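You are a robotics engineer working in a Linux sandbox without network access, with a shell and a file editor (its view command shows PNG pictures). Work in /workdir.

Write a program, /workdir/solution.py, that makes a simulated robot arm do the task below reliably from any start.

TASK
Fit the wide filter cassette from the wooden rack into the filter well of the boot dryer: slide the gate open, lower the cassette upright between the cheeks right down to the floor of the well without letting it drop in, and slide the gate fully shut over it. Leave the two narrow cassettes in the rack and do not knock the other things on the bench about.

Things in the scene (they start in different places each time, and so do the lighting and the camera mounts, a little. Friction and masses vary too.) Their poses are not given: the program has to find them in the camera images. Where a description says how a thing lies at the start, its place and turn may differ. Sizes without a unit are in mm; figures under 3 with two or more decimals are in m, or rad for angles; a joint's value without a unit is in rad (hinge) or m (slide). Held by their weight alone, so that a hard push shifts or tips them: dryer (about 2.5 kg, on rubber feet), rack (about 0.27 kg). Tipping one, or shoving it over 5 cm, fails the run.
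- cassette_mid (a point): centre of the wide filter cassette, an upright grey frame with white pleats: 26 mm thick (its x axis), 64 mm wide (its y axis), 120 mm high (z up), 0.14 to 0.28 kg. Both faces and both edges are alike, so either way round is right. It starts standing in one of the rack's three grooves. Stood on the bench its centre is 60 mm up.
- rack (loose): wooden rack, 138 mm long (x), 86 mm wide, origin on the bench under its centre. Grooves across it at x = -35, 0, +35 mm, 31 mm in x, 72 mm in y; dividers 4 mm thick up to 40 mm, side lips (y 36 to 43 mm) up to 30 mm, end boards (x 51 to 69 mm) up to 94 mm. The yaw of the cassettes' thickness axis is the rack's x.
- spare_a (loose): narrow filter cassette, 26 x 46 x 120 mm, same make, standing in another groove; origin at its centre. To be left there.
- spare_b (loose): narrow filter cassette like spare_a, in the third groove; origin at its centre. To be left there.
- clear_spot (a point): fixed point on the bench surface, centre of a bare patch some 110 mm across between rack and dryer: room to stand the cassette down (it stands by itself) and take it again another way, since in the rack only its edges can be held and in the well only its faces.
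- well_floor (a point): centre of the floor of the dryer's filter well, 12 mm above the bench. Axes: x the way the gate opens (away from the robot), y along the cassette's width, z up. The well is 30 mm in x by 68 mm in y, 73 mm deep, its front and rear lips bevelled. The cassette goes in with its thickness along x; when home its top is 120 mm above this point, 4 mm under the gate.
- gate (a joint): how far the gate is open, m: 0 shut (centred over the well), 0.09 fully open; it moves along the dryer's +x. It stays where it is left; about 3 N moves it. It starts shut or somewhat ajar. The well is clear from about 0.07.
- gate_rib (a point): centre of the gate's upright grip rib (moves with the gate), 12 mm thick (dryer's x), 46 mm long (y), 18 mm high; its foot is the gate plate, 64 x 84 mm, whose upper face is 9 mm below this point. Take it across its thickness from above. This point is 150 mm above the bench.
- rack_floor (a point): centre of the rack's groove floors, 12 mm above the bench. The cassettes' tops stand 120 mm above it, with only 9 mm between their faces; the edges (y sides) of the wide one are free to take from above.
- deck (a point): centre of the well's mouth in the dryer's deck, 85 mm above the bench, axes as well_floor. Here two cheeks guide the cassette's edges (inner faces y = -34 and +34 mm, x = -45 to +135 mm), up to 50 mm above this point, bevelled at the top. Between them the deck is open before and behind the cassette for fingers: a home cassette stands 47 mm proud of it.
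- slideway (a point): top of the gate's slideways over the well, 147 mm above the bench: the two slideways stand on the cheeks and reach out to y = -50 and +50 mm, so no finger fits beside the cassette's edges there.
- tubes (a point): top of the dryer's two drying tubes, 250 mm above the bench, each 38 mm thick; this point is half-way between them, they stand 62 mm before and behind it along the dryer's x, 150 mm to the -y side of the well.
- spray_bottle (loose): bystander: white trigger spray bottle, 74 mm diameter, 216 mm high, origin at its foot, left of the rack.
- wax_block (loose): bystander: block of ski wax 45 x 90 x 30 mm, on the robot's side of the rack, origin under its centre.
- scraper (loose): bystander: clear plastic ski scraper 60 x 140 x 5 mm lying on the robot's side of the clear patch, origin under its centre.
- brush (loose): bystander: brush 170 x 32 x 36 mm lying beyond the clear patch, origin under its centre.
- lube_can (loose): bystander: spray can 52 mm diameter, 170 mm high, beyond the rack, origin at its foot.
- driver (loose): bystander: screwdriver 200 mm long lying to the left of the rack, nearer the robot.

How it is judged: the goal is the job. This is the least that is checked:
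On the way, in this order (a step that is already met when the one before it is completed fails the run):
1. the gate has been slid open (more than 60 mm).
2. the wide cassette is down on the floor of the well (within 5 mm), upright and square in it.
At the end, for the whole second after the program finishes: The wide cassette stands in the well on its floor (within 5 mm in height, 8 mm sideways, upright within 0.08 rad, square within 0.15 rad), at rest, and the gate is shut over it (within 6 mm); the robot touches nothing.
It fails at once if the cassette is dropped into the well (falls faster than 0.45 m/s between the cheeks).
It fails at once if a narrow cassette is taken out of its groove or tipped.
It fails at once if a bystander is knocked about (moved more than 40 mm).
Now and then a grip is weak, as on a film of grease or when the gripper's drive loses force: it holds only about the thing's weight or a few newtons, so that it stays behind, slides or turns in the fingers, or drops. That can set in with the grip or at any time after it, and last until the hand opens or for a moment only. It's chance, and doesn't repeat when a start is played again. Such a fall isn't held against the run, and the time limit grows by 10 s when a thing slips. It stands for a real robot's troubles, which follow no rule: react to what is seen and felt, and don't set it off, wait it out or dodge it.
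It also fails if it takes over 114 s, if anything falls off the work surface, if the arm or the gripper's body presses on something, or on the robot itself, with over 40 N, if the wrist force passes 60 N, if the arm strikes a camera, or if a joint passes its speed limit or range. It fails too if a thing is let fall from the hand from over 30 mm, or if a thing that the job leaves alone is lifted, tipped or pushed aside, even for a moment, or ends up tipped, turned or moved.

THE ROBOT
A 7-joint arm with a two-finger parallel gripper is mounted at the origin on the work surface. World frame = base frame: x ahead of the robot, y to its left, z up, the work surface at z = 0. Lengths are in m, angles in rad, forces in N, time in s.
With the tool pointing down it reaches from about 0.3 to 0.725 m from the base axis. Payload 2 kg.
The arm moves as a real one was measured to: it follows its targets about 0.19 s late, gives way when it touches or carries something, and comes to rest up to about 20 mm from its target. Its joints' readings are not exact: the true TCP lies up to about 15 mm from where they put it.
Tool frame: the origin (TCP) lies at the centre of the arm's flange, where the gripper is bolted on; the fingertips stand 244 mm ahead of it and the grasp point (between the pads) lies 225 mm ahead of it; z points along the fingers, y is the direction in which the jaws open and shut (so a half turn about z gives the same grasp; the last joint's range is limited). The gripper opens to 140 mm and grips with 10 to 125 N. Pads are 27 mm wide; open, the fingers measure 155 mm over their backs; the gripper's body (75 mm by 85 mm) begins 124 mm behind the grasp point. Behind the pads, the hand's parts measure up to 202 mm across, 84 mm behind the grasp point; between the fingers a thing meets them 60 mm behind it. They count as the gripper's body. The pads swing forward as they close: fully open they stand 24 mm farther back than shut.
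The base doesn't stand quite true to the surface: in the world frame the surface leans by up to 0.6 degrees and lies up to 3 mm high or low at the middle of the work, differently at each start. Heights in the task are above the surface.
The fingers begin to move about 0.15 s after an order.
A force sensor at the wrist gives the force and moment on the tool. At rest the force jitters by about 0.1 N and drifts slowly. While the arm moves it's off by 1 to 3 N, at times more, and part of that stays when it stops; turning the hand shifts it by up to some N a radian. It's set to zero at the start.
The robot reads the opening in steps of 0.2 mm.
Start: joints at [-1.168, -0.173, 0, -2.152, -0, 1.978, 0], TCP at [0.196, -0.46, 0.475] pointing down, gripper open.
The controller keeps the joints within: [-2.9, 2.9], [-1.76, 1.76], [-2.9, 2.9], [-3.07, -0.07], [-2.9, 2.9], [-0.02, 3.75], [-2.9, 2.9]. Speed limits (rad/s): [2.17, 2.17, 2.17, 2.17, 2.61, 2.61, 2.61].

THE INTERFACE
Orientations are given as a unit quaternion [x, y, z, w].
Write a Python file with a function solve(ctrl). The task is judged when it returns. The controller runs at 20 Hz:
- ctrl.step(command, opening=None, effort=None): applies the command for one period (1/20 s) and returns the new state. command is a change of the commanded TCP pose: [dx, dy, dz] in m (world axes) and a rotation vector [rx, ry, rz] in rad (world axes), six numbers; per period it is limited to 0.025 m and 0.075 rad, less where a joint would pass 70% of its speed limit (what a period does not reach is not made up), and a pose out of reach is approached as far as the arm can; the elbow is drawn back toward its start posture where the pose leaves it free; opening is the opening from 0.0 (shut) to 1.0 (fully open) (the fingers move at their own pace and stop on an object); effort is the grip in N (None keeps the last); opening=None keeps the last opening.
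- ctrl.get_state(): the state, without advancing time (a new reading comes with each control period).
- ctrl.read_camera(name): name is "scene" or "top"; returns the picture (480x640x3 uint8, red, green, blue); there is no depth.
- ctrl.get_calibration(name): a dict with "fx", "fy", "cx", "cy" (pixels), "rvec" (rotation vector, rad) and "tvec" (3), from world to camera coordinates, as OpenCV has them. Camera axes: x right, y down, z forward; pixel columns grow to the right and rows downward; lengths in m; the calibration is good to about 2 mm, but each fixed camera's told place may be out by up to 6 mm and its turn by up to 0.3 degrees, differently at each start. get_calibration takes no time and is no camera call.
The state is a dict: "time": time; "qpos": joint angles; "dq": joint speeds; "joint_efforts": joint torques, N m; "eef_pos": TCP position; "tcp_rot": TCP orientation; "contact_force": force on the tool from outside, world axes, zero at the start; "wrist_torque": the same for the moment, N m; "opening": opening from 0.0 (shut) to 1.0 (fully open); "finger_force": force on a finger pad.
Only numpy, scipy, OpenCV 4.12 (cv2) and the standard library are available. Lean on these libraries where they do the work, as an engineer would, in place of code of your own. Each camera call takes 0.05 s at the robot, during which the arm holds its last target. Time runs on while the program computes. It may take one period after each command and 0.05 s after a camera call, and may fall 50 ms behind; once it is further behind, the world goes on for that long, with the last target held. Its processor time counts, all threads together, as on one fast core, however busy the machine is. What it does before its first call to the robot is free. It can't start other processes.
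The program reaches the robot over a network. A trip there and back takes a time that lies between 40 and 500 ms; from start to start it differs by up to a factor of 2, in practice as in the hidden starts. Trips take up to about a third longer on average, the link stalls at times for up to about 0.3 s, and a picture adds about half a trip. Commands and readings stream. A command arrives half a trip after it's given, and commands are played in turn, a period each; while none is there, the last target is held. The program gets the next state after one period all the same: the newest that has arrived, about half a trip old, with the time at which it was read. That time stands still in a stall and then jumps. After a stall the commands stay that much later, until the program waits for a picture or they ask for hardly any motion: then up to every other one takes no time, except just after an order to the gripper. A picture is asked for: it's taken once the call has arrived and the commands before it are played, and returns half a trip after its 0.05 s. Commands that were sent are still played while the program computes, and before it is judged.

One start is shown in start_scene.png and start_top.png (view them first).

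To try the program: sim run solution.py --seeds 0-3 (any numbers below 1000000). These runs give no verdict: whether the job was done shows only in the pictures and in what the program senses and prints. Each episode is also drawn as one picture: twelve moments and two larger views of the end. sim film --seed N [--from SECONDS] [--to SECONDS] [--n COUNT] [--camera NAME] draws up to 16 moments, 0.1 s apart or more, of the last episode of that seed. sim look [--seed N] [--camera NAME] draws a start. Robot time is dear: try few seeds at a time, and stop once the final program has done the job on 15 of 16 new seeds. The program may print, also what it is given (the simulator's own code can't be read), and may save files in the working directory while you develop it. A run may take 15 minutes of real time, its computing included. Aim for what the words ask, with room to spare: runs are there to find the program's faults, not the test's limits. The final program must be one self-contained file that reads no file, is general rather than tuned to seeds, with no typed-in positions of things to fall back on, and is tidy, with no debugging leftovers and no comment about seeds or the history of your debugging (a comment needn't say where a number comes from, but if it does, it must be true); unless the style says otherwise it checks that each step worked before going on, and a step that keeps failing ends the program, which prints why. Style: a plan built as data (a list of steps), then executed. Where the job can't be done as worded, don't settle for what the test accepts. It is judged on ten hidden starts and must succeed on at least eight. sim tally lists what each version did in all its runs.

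View /workdir/start_scene.png

View /workdir/start_top.png

```bash
cd /workdir; ls -la; sim --help; sim run --help; sim look --help; sim film --help; python3 -V; nproc
```

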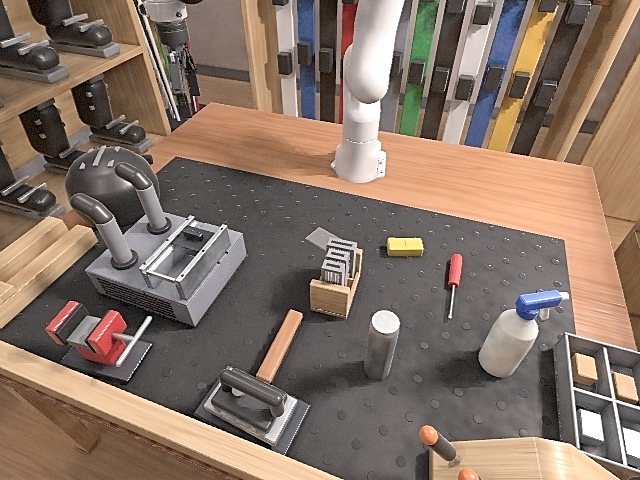

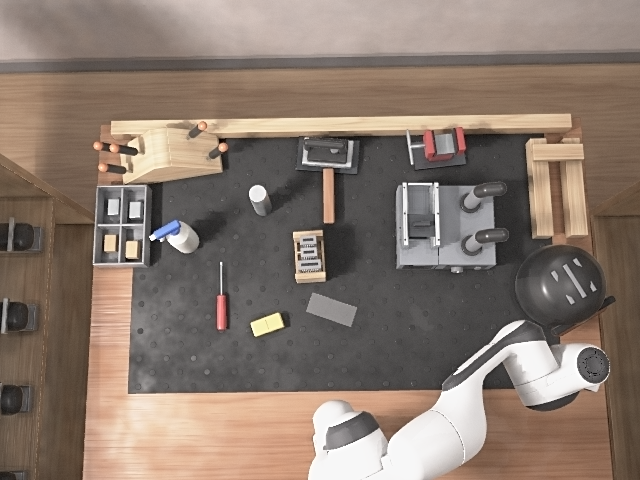

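```text
total 936
drwxr-xr-x  3 agent agent   4096 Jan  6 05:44 .
drwxr-xr-x 23 root  root    4096 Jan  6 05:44 ..
drwxr-xr-x  2 agent agent   4096 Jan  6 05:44 pics
-rw-r--r--  1 agent agent 552943 Jan  1  1970 start_scene.png
-rw-r--r--  1 agent agent 390033 Jan  1  1970 start_top.png
usage: sim [-h] {run,look,film,tally} ...

positional arguments:
  {run,look,film,tally}

options:
  -h, --help            show this help message and exit
usage: sim run [-h] [--seeds SEEDS] [--film] program

positional arguments:
  program

options:
  -h, --help     show this help message and exit
  --seeds SEEDS
  --film
usage: sim look [-h] [--seed SEED] [--camera CAMERA]

options:
  -h, --help       show this help message and exit
  --seed SEED
  --camera CAMERA
usage: sim film [-h] [--seed SEED] [--from START] [--to STOP] [--n N]
                [--camera CAMERA]

options:
  -h, --help       show this help message and exit
  --seed SEED
  --from START
  --to STOP
  --n N
  --camera CAMERA
Python 3.13.15
4
```

```bash
cd /workdir; mkdir -p data; cat > probe.py <<'E'
import numpy as np, cv2, pickle, time, os
def solve(ctrl):
    s=ctrl.get_state(); print(s)
    d={'state':s}
    for n in ('scene','top'):
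        d[n]=ctrl.read_camera(n); d[n+'_cal']=ctrl.get_calibration(n); print(d[n+'_cal'], ctrl.get_state()['time'])
    d['scene2']=ctrl.read_camera('scene');d['top2']=ctrl.read_camera('top')
    k=0
    while os.path.exists(f'data/start{k}.pkl'): k+=1
    pickle.dump(d,open(f'data/start_{abs(hash(str(d["top_cal"])))%100000}.pkl','wb'))
    print(os.getcwd(), abs(hash(str(d["top_cal"])))%100000)
E
time sim run probe.py --seeds 0-3; ls data pics; sim look --seed 1; sim tally; python3 -c "import cv2,scipy;print(cv2.__version__,scipy.__version__)"; pip list 2>/dev/null
```

```text
seed 0: ran (2.48 s)
  peaks (forces smoothed over 0.04 s; joint_speed as a share of its limit): {'wrist_N': 0.08, 'joint_speed': 0.0}
  printed:
    {'time': 0.0, 'qpos': array([-1.16800755e+00, -1.70599223e-01,  1.47185159e-05, -2.15259868e+00,
           -9.45261261e-08,  1.97839842e+00,  1.44456127e-05]), 'dq': array([-0.00367474, -0.00171588, -0.00325078, -0.00015539,  0.00181994,
            0.00602629,  0.00046717]), 'joint_efforts': array([ -0.07397187, -26.0980455 ,  -0.24296747,  24.22401498,
             0.64748607,   2.6434757 ,  -0.02716316]), 'eef_pos': array([ 0.1960917 , -0.46019858,  0.47327003]), 'tcp_rot': array([ 0.83426046, -0.55136761, -0.00150283, -0.00099165]), 'contact_force': array([0., 0., 0.]), 'wrist_torque': array([-0.00152784, -0.00098826, -0.00229811]), 'finger_force': 0.0, 'opening': 0.9999428571428571}
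    {'fx': 390.848768495234, 'fy': 390.848768495234, 'cx': 321.57754774669684, 'cy': 237.50412440368467, 'rvec': array([ 1.4162929 ,  2.12127037, -0.87779481]), 'tvec': array([ 0.14153234, -0.23444768,  1.31567861])} 0.2083
    {'fx': 641.5242383194845, 'fy': 641.5242383194845, 'cx': 321.5500017306339, 'cy': 247.42455009507458, 'rvec': array([ 2.1090335 , -2.12553938,  0.20166711]), 'tvec': array([0.04423479, 0.54689287, 1.80913536])} 0.5083
    /workdir 78790
seed 1: ran (2.54 s)
  peaks (forces smoothed over 0.04 s; joint_speed as a share of its limit): {'wrist_N': 0.12, 'joint_speed': 0.0}
  printed:
    {'time': 0.0, 'qpos': array([-1.16799828e+00, -1.70597512e-01,  1.78596740e-06, -2.15261026e+00,
            2.38801732e-06,  1.97842230e+00, -4.10504686e-06]), 'dq': array([-0.00302772,  0.00016277,  0.00406407,  0.00335897,  0.0024031 ,
            0.00295966,  0.00169531]), 'joint_efforts': array([  0.18770609, -26.14507523,   0.06690398,  24.23551445,
             0.67613313,   2.64537153,  -0.02831404]), 'eef_pos': array([ 0.19609021, -0.46019992,  0.47326579]), 'tcp_rot': array([ 0.83426435, -0.55136174, -0.00149717, -0.00099061]), 'contact_force': array([0., 0., 0.]), 'wrist_torque': array([ 0.0022678 , -0.00518863,  0.00153511]), 'finger_force': 0.0, 'opening': 0.9999428571428571}
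    {'fx': 390.848768495234, 'fy': 390.848768495234, 'cx': 321.57754774669684, 'cy': 237.50412440368467, 'rvec': array([ 1.449321  ,  2.05506457, -0.89150708]), 'tvec': array([ 0.11180204, -0.23307764,  1.29679159])} 0.2333
    {'fx': 641.5242383194845, 'fy': 641.5242383194845, 'cx': 321.5500017306339, 'cy': 247.42455009507458, 'rvec': array([ 2.08192937, -2.15701614,  0.19816405]), 'tvec': array([0.07494715, 0.53876076, 1.8333736 ])} 0.5083
    /workdir 90652
seed 2: ran (2.37 s)
  peaks (forces smoothed over 0.04 s; joint_speed as a share of its limit): {'wrist_N': 0.06, 'joint_speed': 0.0}
  printed:
    {'time': 0.0, 'qpos': array([-1.16798588e+00, -1.70588971e-01,  7.73125239e-06, -2.15259897e+00,
           -7.58737911e-06,  1.97843065e+00,  2.33253739e-06]), 'dq': array([ 0.00214985,  0.00173969,  0.00183264, -0.00306021,  0.00160306,
            0.00166664,  0.00034408]), 'joint_efforts': array([ -0.1352215 , -26.08171732,  -0.33538669,  24.22638387,
             0.65119853,   2.64623964,  -0.05041234]), 'eef_pos': array([ 0.19609981, -0.46020039,  0.47326759]), 'tcp_rot': array([ 0.83426872, -0.55135516, -0.00149535, -0.00098329]), 'contact_force': array([0., 0., 0.]), 'wrist_torque': array([ 0.00057114,  0.00297967, -0.00162284]), 'finger_force': 0.0, 'opening': 0.9999428571428571}
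    {'fx': 390.848768495234, 'fy': 390.848768495234, 'cx': 321.57754774669684, 'cy': 237.50412440368467, 'rvec': array([ 1.42208904,  2.11685882, -0.91576604]), 'tvec': array([ 0.16501384, -0.24098812,  1.31782787])} 0.25
    {'fx': 641.5242383194845, 'fy': 641.5242383194845, 'cx': 321.5500017306339, 'cy': 247.42455009507458, 'rvec': array([ 2.13559442, -2.10770302,  0.22371097]), 'tvec': array([0.03138066, 0.55059803, 1.83359834])} 0.5083
    /workdir 98995
seed 3: ran (2.39 s)
  peaks (forces smoothed over 0.04 s; joint_speed as a share of its limit): {'wrist_N': 0.05, 'joint_speed': 0.0}
  printed:
    {'time': 0.0, 'qpos': array([-1.16799470e+00, -1.70615146e-01, -1.55768377e-06, -2.15261285e+00,
            1.50394113e-05,  1.97841641e+00,  5.12502445e-06]), 'dq': array([ 2.05887110e-04,  2.23920516e-03, -7.29055172e-04, -1.77948531e-03,
           -8.76893720e-05, -2.16920634e-03,  1.01151111e-04]), 'joint_efforts': array([-2.58059060e-01, -2.62677132e+01, -4.94558889e-01,  2.41652733e+01,
            6.42557245e-01,  2.64202871e+00, -2.25542643e-02]), 'eef_pos': array([ 0.1960896 , -0.46019629,  0.47327287]), 'tcp_rot': array([ 0.83426051, -0.55136757, -0.00149   , -0.00099316]), 'contact_force': array([0., 0., 0.]), 'wrist_torque': array([-0.00150932, -0.00209823, -0.00320856]), 'finger_force': 0.0, 'opening': 0.9999428571428571}
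    {'fx': 390.848768495234, 'fy': 390.848768495234, 'cx': 321.57754774669684, 'cy': 237.50412440368467, 'rvec': array([ 1.44134411,  2.11257267, -0.89249485]), 'tvec': array([ 0.15449274, -0.25066337,  1.31154246])} 0.1917
    {'fx': 641.5242383194845, 'fy': 641.5242383194845, 'cx': 321.5500017306339, 'cy': 247.42455009507458, 'rvec': array([ 2.1444475 , -2.09628225,  0.19220866]), 'tvec': array([0.05259989, 0.52653418, 1.83370962])} 0.4417
    /workdir 68277
4 run
data:
start_68277.pkl
start_78790.pkl
start_90652.pkl
start_98995.pkl

pics:
picture: /workdir/pics/look_1.png
version 1, probe.py: 4 runs, on seeds 0-3; peak wrist force 0 N, highest fall 0 mm, largest shift of a thing to be left alone 0 mm
The program as it stands hasn't run.
4.12.0 1.16.1

real	0m8.934s
user	0m0.025s
sys	0m0.011s
```

```bash
cd /workdir; cat > util.py <<'E'
import numpy as np, cv2, pickle, glob
def proj(c,P):
    P=np.asarray(P,float); R=cv2.Rodrigues(np.asarray(c['rvec']))[0]
    q=P@R.T+c['tvec']; return np.stack([c['fx']*q[...,0]/q[...,2]+c['cx'],c['fy']*q[...,1]/q[...,2]+c['cy']],-1)
def crop(im,cx,cy,w,h,k):
    M=np.array([[k,0,-k*(cx-w/2)],[0,k,-k*(cy-h/2)]],float)
    return cv2.warpAffine(im,M,(int(w*k),int(h*k)),flags=cv2.INTER_CUBIC)
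def save(n,im): cv2.imwrite(n,im[...,::-1])
E
python3 - <<'E'
from util import *
ids=[78790,90652,98995,68277]
ds=[pickle.load(open(f'data/start_{i}.pkl','rb')) for i in ids]
for d in ds:
    for n in('scene','top'):
        c=d[n+'_cal'];R=cv2.Rodrigues(c['rvec'])[0];print(n,-R.T@c['tvec'],R[2], np.abs(d[n].astype(int)-d[n+'2']).mean())
save('pics/a.png',np.vstack([np.hstack([crop(d['top'],390,235,260,170,3.5) for d in ds[i:i+2]]) for i in(0,2)]))
save('pics/b.png',np.vstack([np.hstack([crop(d['scene'],230,250,320,200,3) for d in ds[i:i+2]]) for i in(0,2)]))
E
python3 -c "
import cv2;print(cv2.imread('/workdir/pics/look_1.png').shape)"
```

View /workdir/pics/a.png

View /workdir/pics/b.png

View /workdir/pics/look_1.png

```text
scene [1.07734697 0.27710148 0.75401961] [-0.66305222 -0.26137858 -0.70145776] 3.3862174479166667
top [0.1874525  0.03309876 1.88090013] [ 0.19315788  0.00368916 -0.98116075] 1.626455078125
scene [1.08629691 0.25801337 0.70843591] [-0.69429167 -0.23870247 -0.67895524] 3.646925998263889
top [0.1844811  0.05486384 1.9026549 ] [ 1.89172334e-01  5.06916439e-04 -9.81943772e-01] 1.7187076822916667
scene [1.09462533 0.2837322  0.7370662 ] [-0.66553104 -0.28408806 -0.69019012] 3.5781987847222223
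top [0.17664373 0.05706923 1.90571926] [ 0.1977879  -0.00977218 -0.98019613] 1.6659483506944444
scene [1.08841062 0.26988417 0.74119405] [-0.6616724  -0.26702471 -0.7006336 ] 3.8034971788194443
top [0.17518807 0.0488184  1.89984785] [ 0.18586032  0.00835108 -0.98254069] 1.6773491753472223
(480, 640, 3)
```

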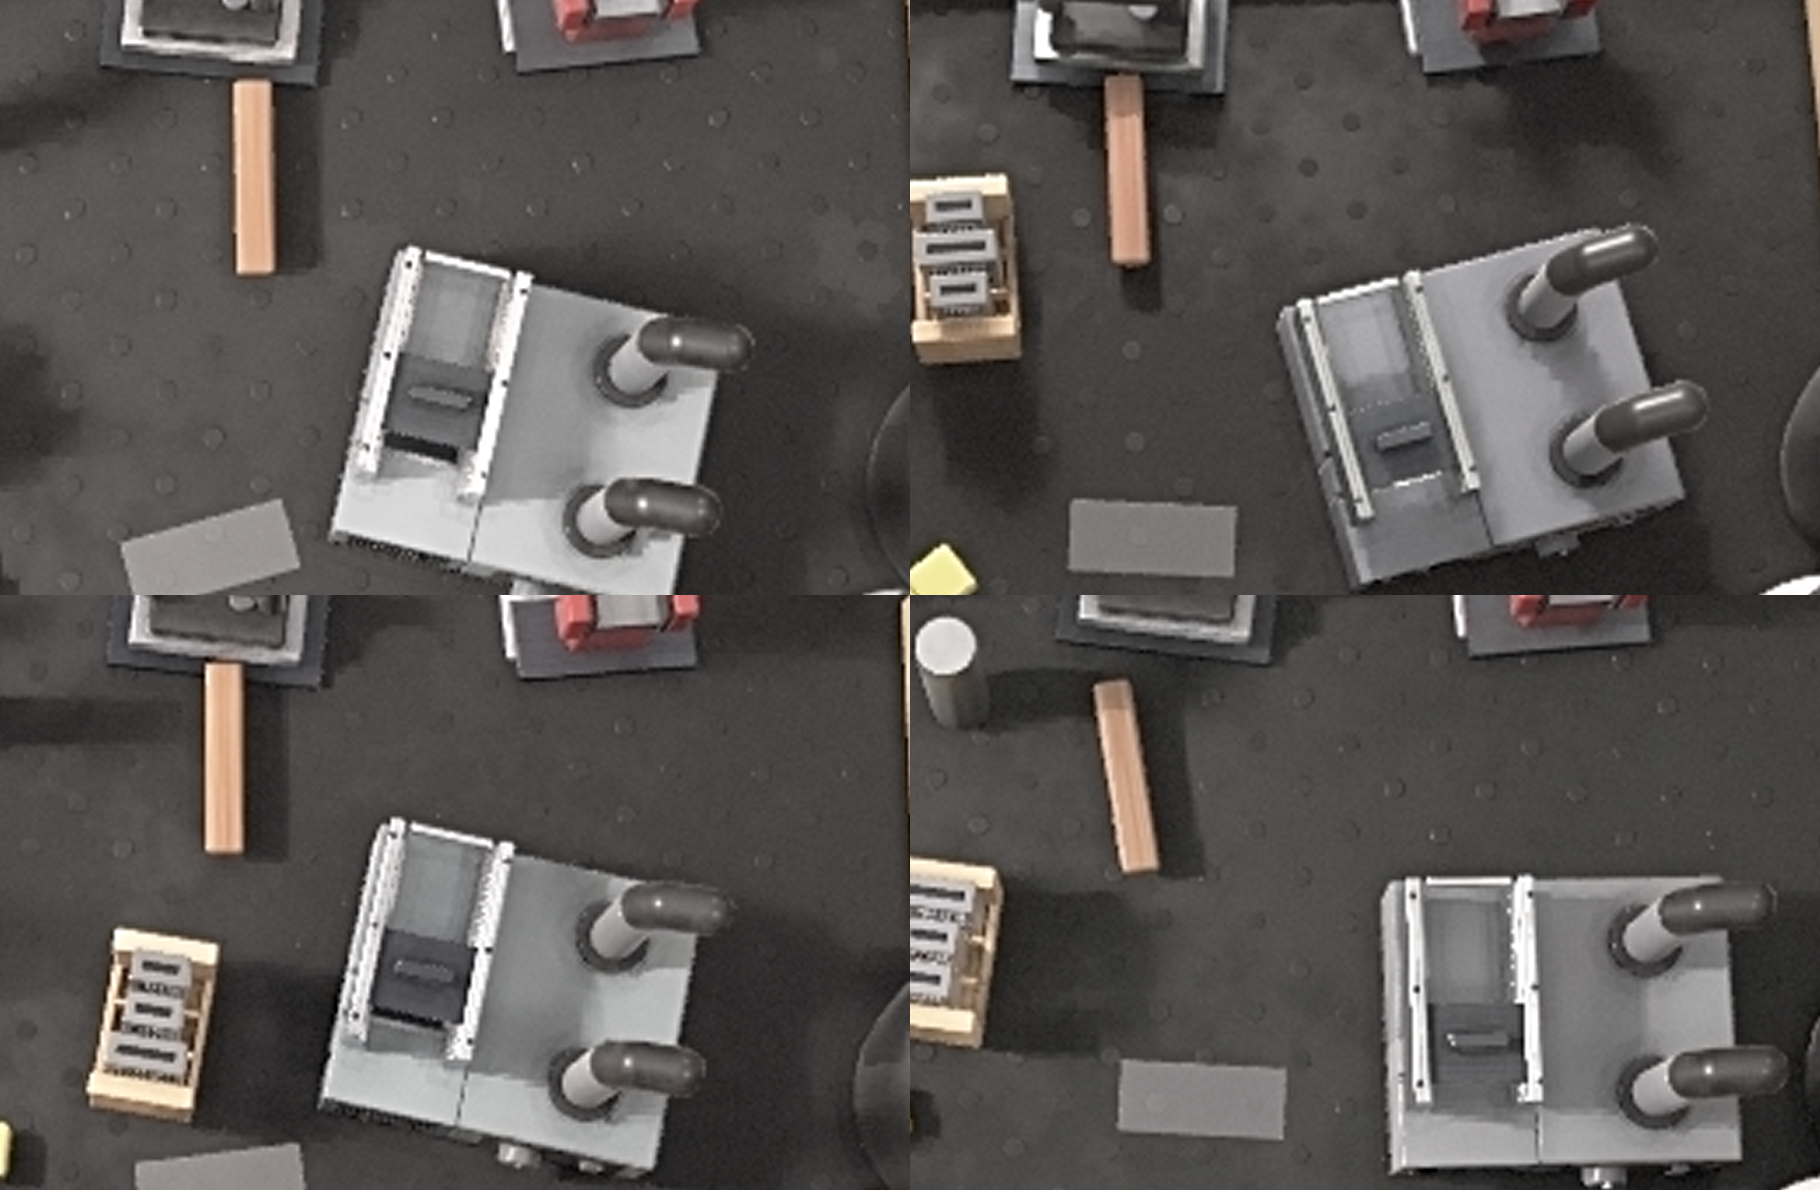

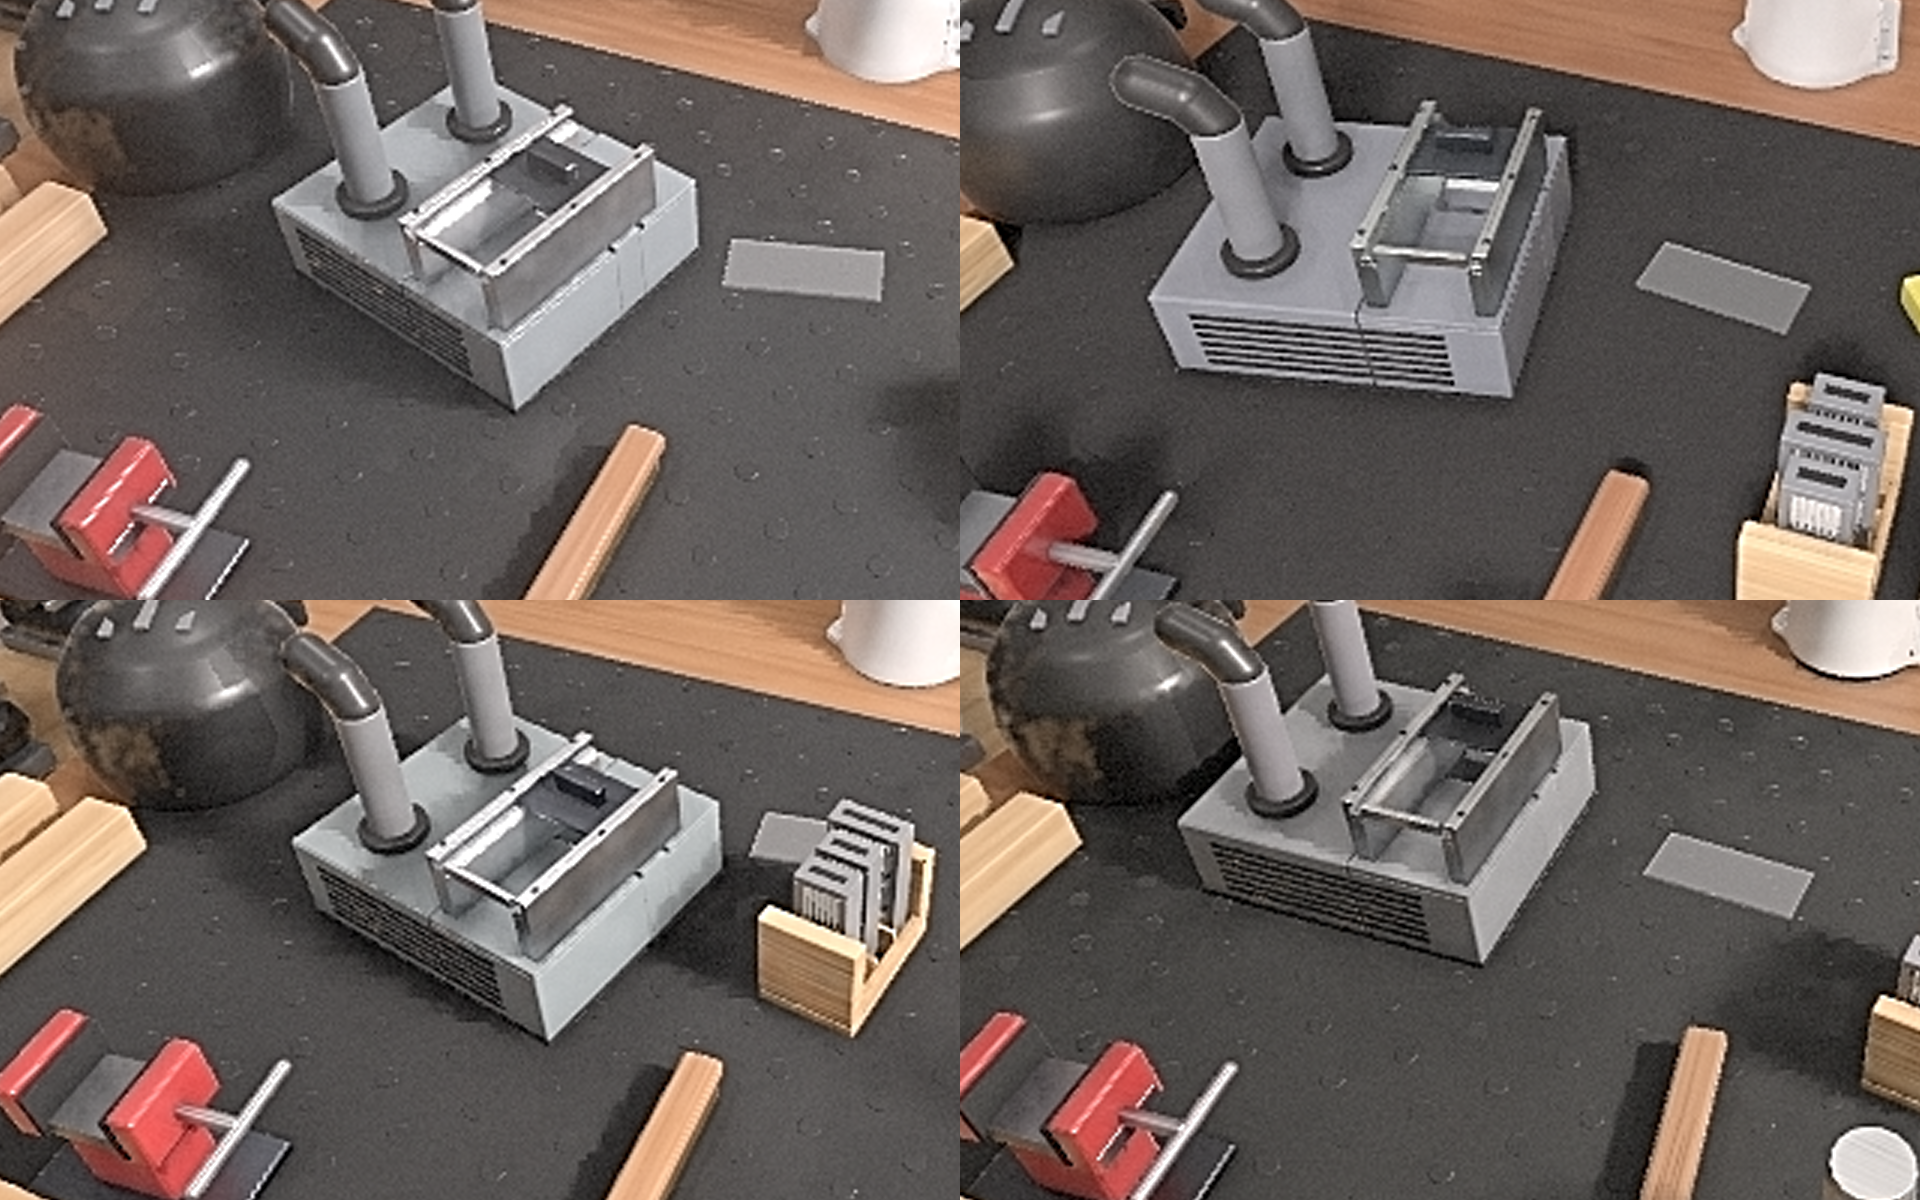

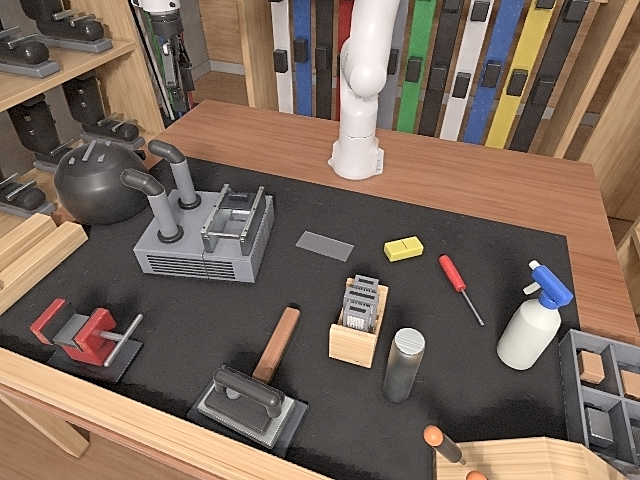

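```bash
cd /workdir; cat > probe.py <<'E'
import numpy as np, pickle
def solve(ctrl):
    d={}
    for n in ('scene','top'):
        d[n]=ctrl.read_camera(n); d[n+'_cal']=ctrl.get_calibration(n)
    k=int(abs(d['top_cal']['tvec'][0])*1e9)%100000
    pickle.dump(d,open(f'data/start_{k}.pkl','wb'))
    print('ID',k)
E
sim run probe.py --seeds 4-23 | grep -E "seed|ID" | paste - - | awk '{print $2,$NF}' > ids.txt
python3 - <<'E'
import os
m={0:78790,1:90652,2:98995,3:68277}
for l in open('ids.txt'):
    a,b=l.split()
    if a[:-1].isdigit(): m[int(a[:-1])]=int(b)
for s,k in m.items(): os.rename(f'data/start_{k}.pkl',f'data/s{s}.pkl')
from util import *
ds=[pickle.load(open(f'data/s{i}.pkl','rb')) for i in range(24)]
def ortho(im,c,z,x0,x1,y0,y1,r):
    X,Y=np.meshgrid(np.arange(x1,x0,-r),np.arange(y1,y0,-r),indexing='ij')
    uv=proj(c,np.stack([X,Y,X*0+z],-1)).astype(np.float32)
    return cv2.remap(im,uv[...,0],uv[...,1],cv2.INTER_CUBIC)
t=[ortho(d['top'],d['top_cal'],.1,.3,.8,-.5,.35,.0018) for d in ds]
save('pics/a.png',np.vstack([np.hstack(t[i:i+4]) for i in range(0,24,4)]))
E
```

View /workdir/pics/a.png

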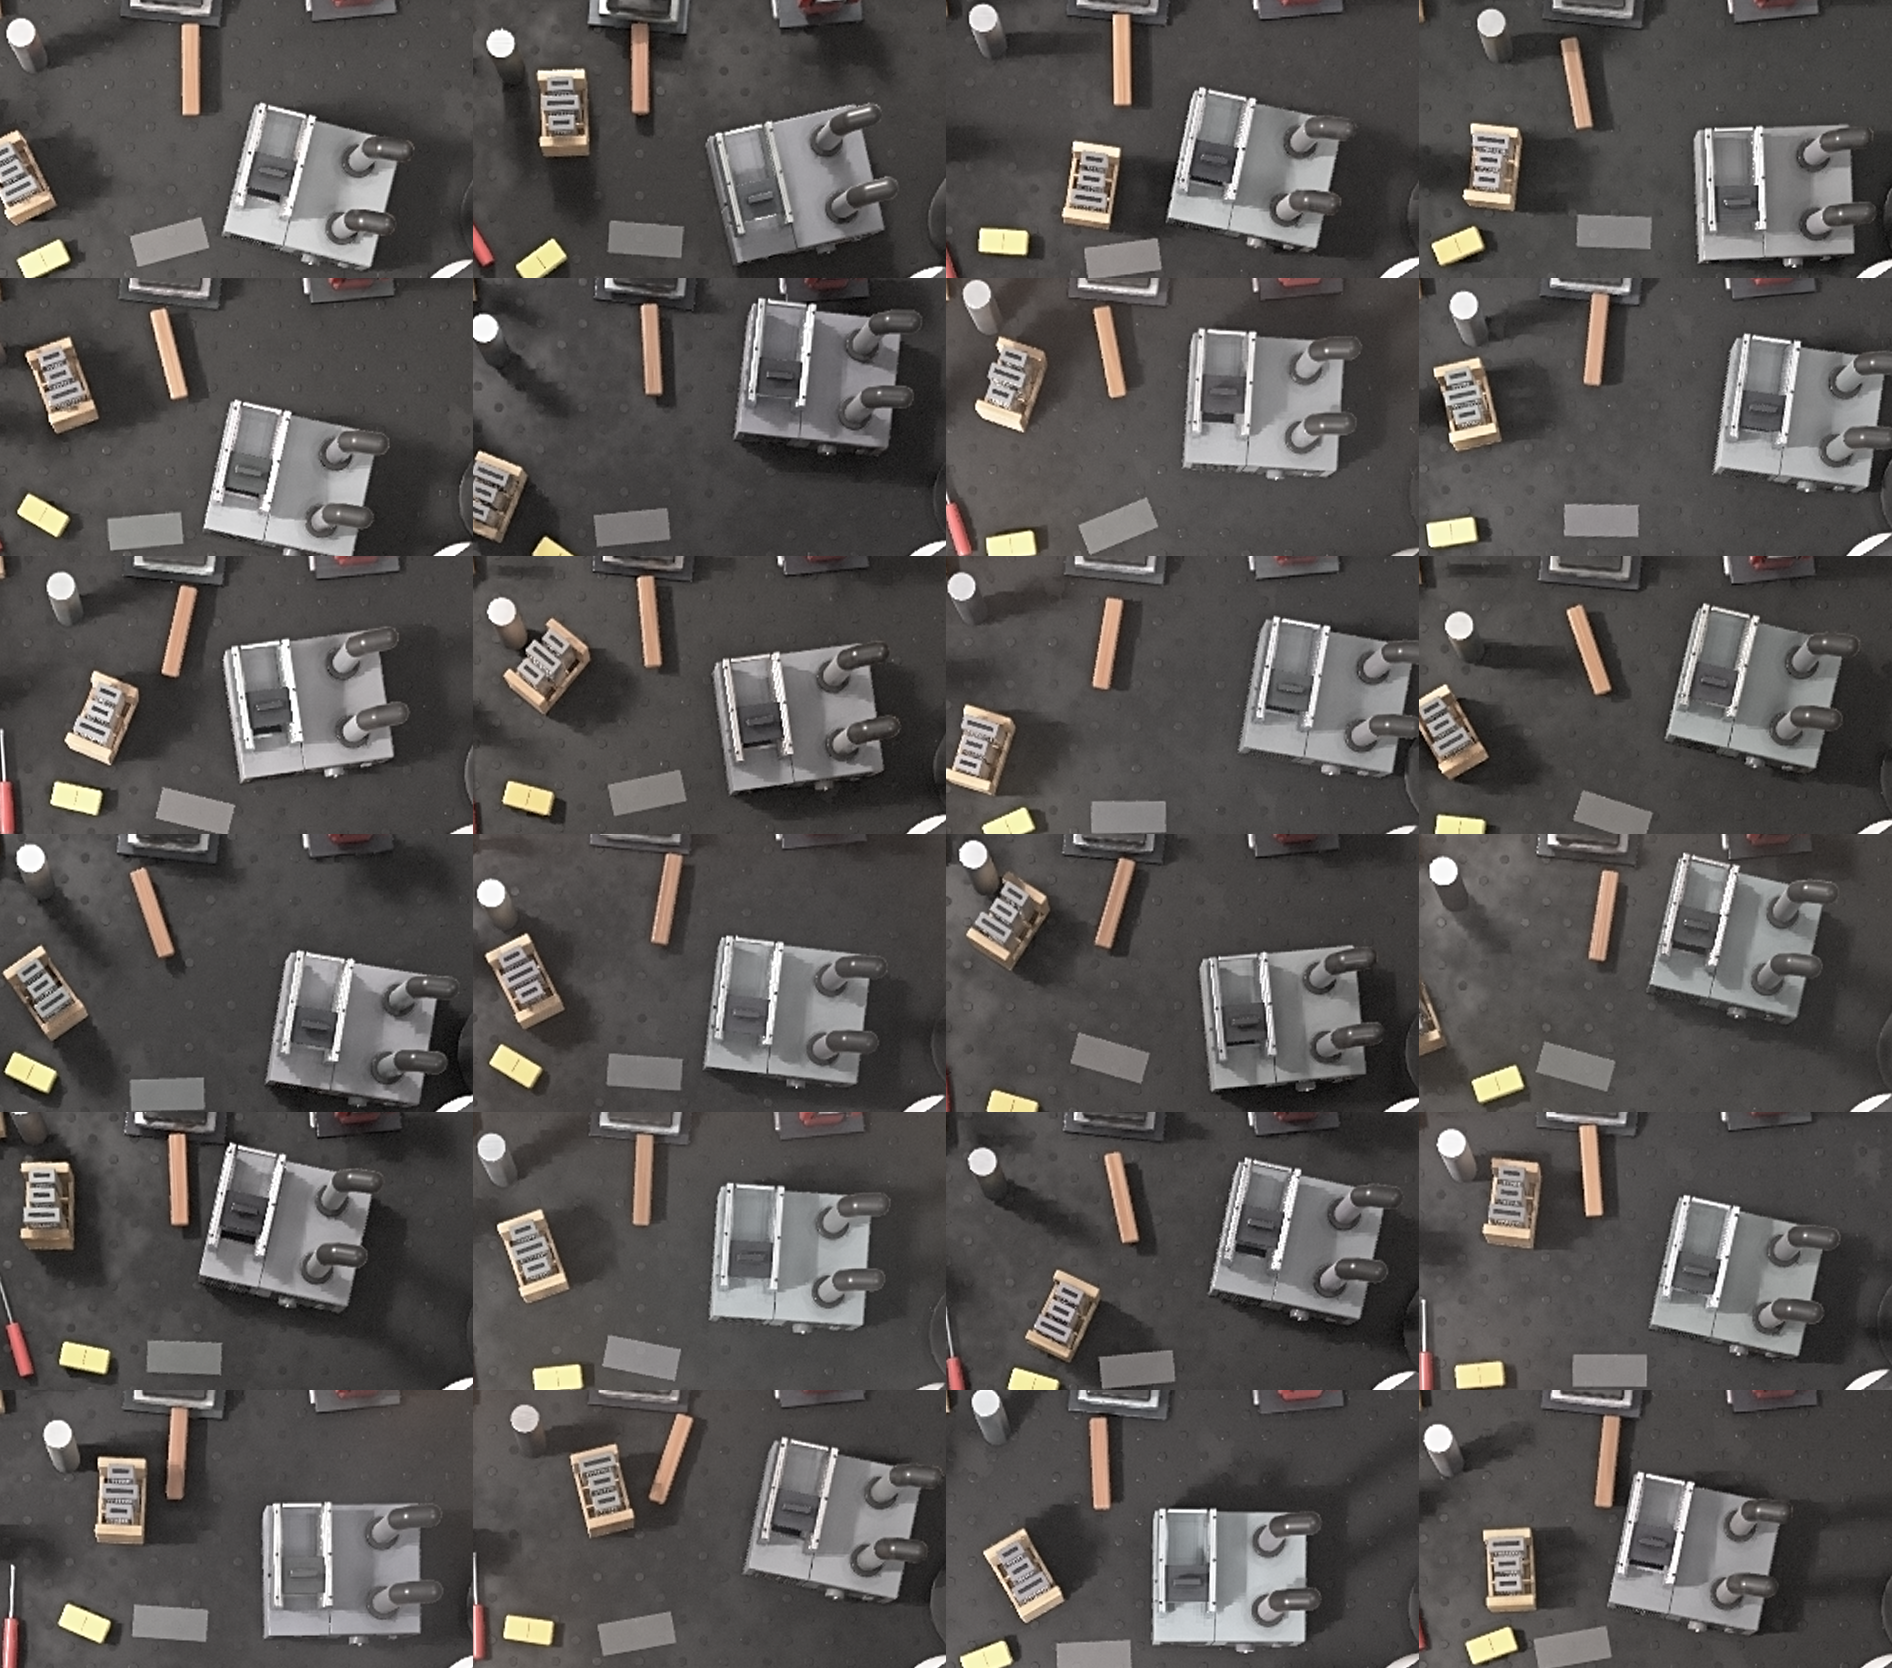

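```bash
cd /workdir; cat >> util.py <<'E'
def load(i): return pickle.load(open(f'data/s{i}.pkl','rb'))
def Rz(a): return np.array([[np.cos(a),-np.sin(a),0],[np.sin(a),np.cos(a),0],[0,0,1]])
def ortho(im,c,z,x0,x1,y0,y1,r,pose=(0,0,0)):
    X,Y=np.meshgrid(np.arange(x1,x0,-r),np.arange(y1,y0,-r),indexing='ij')
    P=np.stack([X,Y,X*0+z],-1)@Rz(pose[2]).T+[pose[0],pose[1],0]
    uv=proj(c,P).astype(np.float32)
    return cv2.remap(im,uv[...,0],uv[...,1],cv2.INTER_CUBIC)
def grid(t,n): 
    t=list(t)
    while len(t)%n: t.append(t[0]*0)
    return np.vstack([np.hstack(t[i:i+n]) for i in range(0,len(t),n)])
def ticks(im,x1,y1,r,step=.01):
    im=np.ascontiguousarray(im.astype(np.uint8))
    for k in range(-40,40):
        v=int(round((x1-k*step)/r));u=int(round((y1-k*step)/r));L=22 if k%5==0 else 9
        cv2.line(im,(0,v),(L,v),(255,255,0));cv2.line(im,(u,0),(u,L),(255,255,0))
        if k%5==0:
            cv2.putText(im,str(int(round(k*step*1000))),(24,v+4),0,.4,(255,255,0));cv2.putText(im,str(int(round(k*step*1000))),(u-10,36),0,.4,(255,255,0))
    return im
E
cat > t1.py <<'E'
from util import *
r=.002
def tmpl(a):
    X,Y=np.meshgrid(np.arange(.16,-.16,-r),np.arange(.16,-.16,-r),indexing='ij')
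    x=X*np.cos(a)+Y*np.sin(a);y=-X*np.sin(a)+Y*np.cos(a)
    t=((x>-.045)&(x<.135)&(abs(y)>.034)&(abs(y)<.05)).astype(np.float32)
    t=cv2.GaussianBlur(t,(0,0),1);return t-cv2.GaussianBlur(t,(0,0),5)
poses=[]
for i in range(24):
    d=load(i);g=d['top'].min(2)
    o=ortho(g,d['top_cal'],.147,.15,.9,-.5,.2,r).astype(np.float32)
    best=max((cv2.minMaxLoc(cv2.matchTemplate(o,tmpl(a),cv2.TM_CCORR))[1::2]+(a,) for a in np.arange(-.4,.4,.01)))
    s,(u,v),a=best;p=(.9-v*r-.16,.2-u*r-.16,a);poses.append(p);print(i,round(s),np.round(p,3))
pickle.dump(poses,open('poses0.pkl','wb'))
out=[]
for cam in('top','scene'):
  for z in(.147,.085):
    out.append(ticks(np.mean([ortho(load(i)[cam],load(i)[cam+'_cal'],z,-.13,.18,-.25,.1,.0004,poses[i]) for i in range(24)],0),.18,.1,.0004))
save('pics/a.png',grid(out,2))
E
python3 t1.py
```

View /workdir/pics/a.png

```text
0 50638 [ 0.462 -0.128 -0.24 ]
1 30473 [ 0.43 -0.16  0.21]
2 48382 [ 0.49  -0.122 -0.21 ]
3 52457 [ 0.426 -0.214  0.05 ]
4 56346 [ 0.43  -0.088 -0.21 ]
5 54977 [ 0.61  -0.192 -0.12 ]
6 42245 [ 0.558 -0.142 -0.06 ]
7 44583 [ 0.546 -0.258 -0.13 ]
8 54746 [ 0.5  -0.13  0.14]
9 50343 [ 0.476 -0.162  0.14 ]
10 48176 [ 0.538 -0.256 -0.19 ]
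11 46672 [ 0.558 -0.172 -0.23 ]
12 50772 [ 0.438 -0.206 -0.15 ]
13 48550 [ 0.466 -0.134 -0.13 ]
14 43362 [ 0.438 -0.182  0.1  ]
15 52045 [ 0.608 -0.138 -0.23 ]
16 64544 [ 0.586 -0.078 -0.21 ]
17 39288 [ 0.522 -0.142 -0.08 ]
18 53197 [ 0.562 -0.202 -0.21 ]
19 57516 [ 0.496 -0.14  -0.21 ]
20 49868 [ 0.452 -0.186  0.01 ]
21 40428 [ 0.562 -0.22  -0.21 ]
22 40710 [ 0.44  -0.078 -0.02 ]
23 61299 [ 0.498 -0.06  -0.21 ]
```

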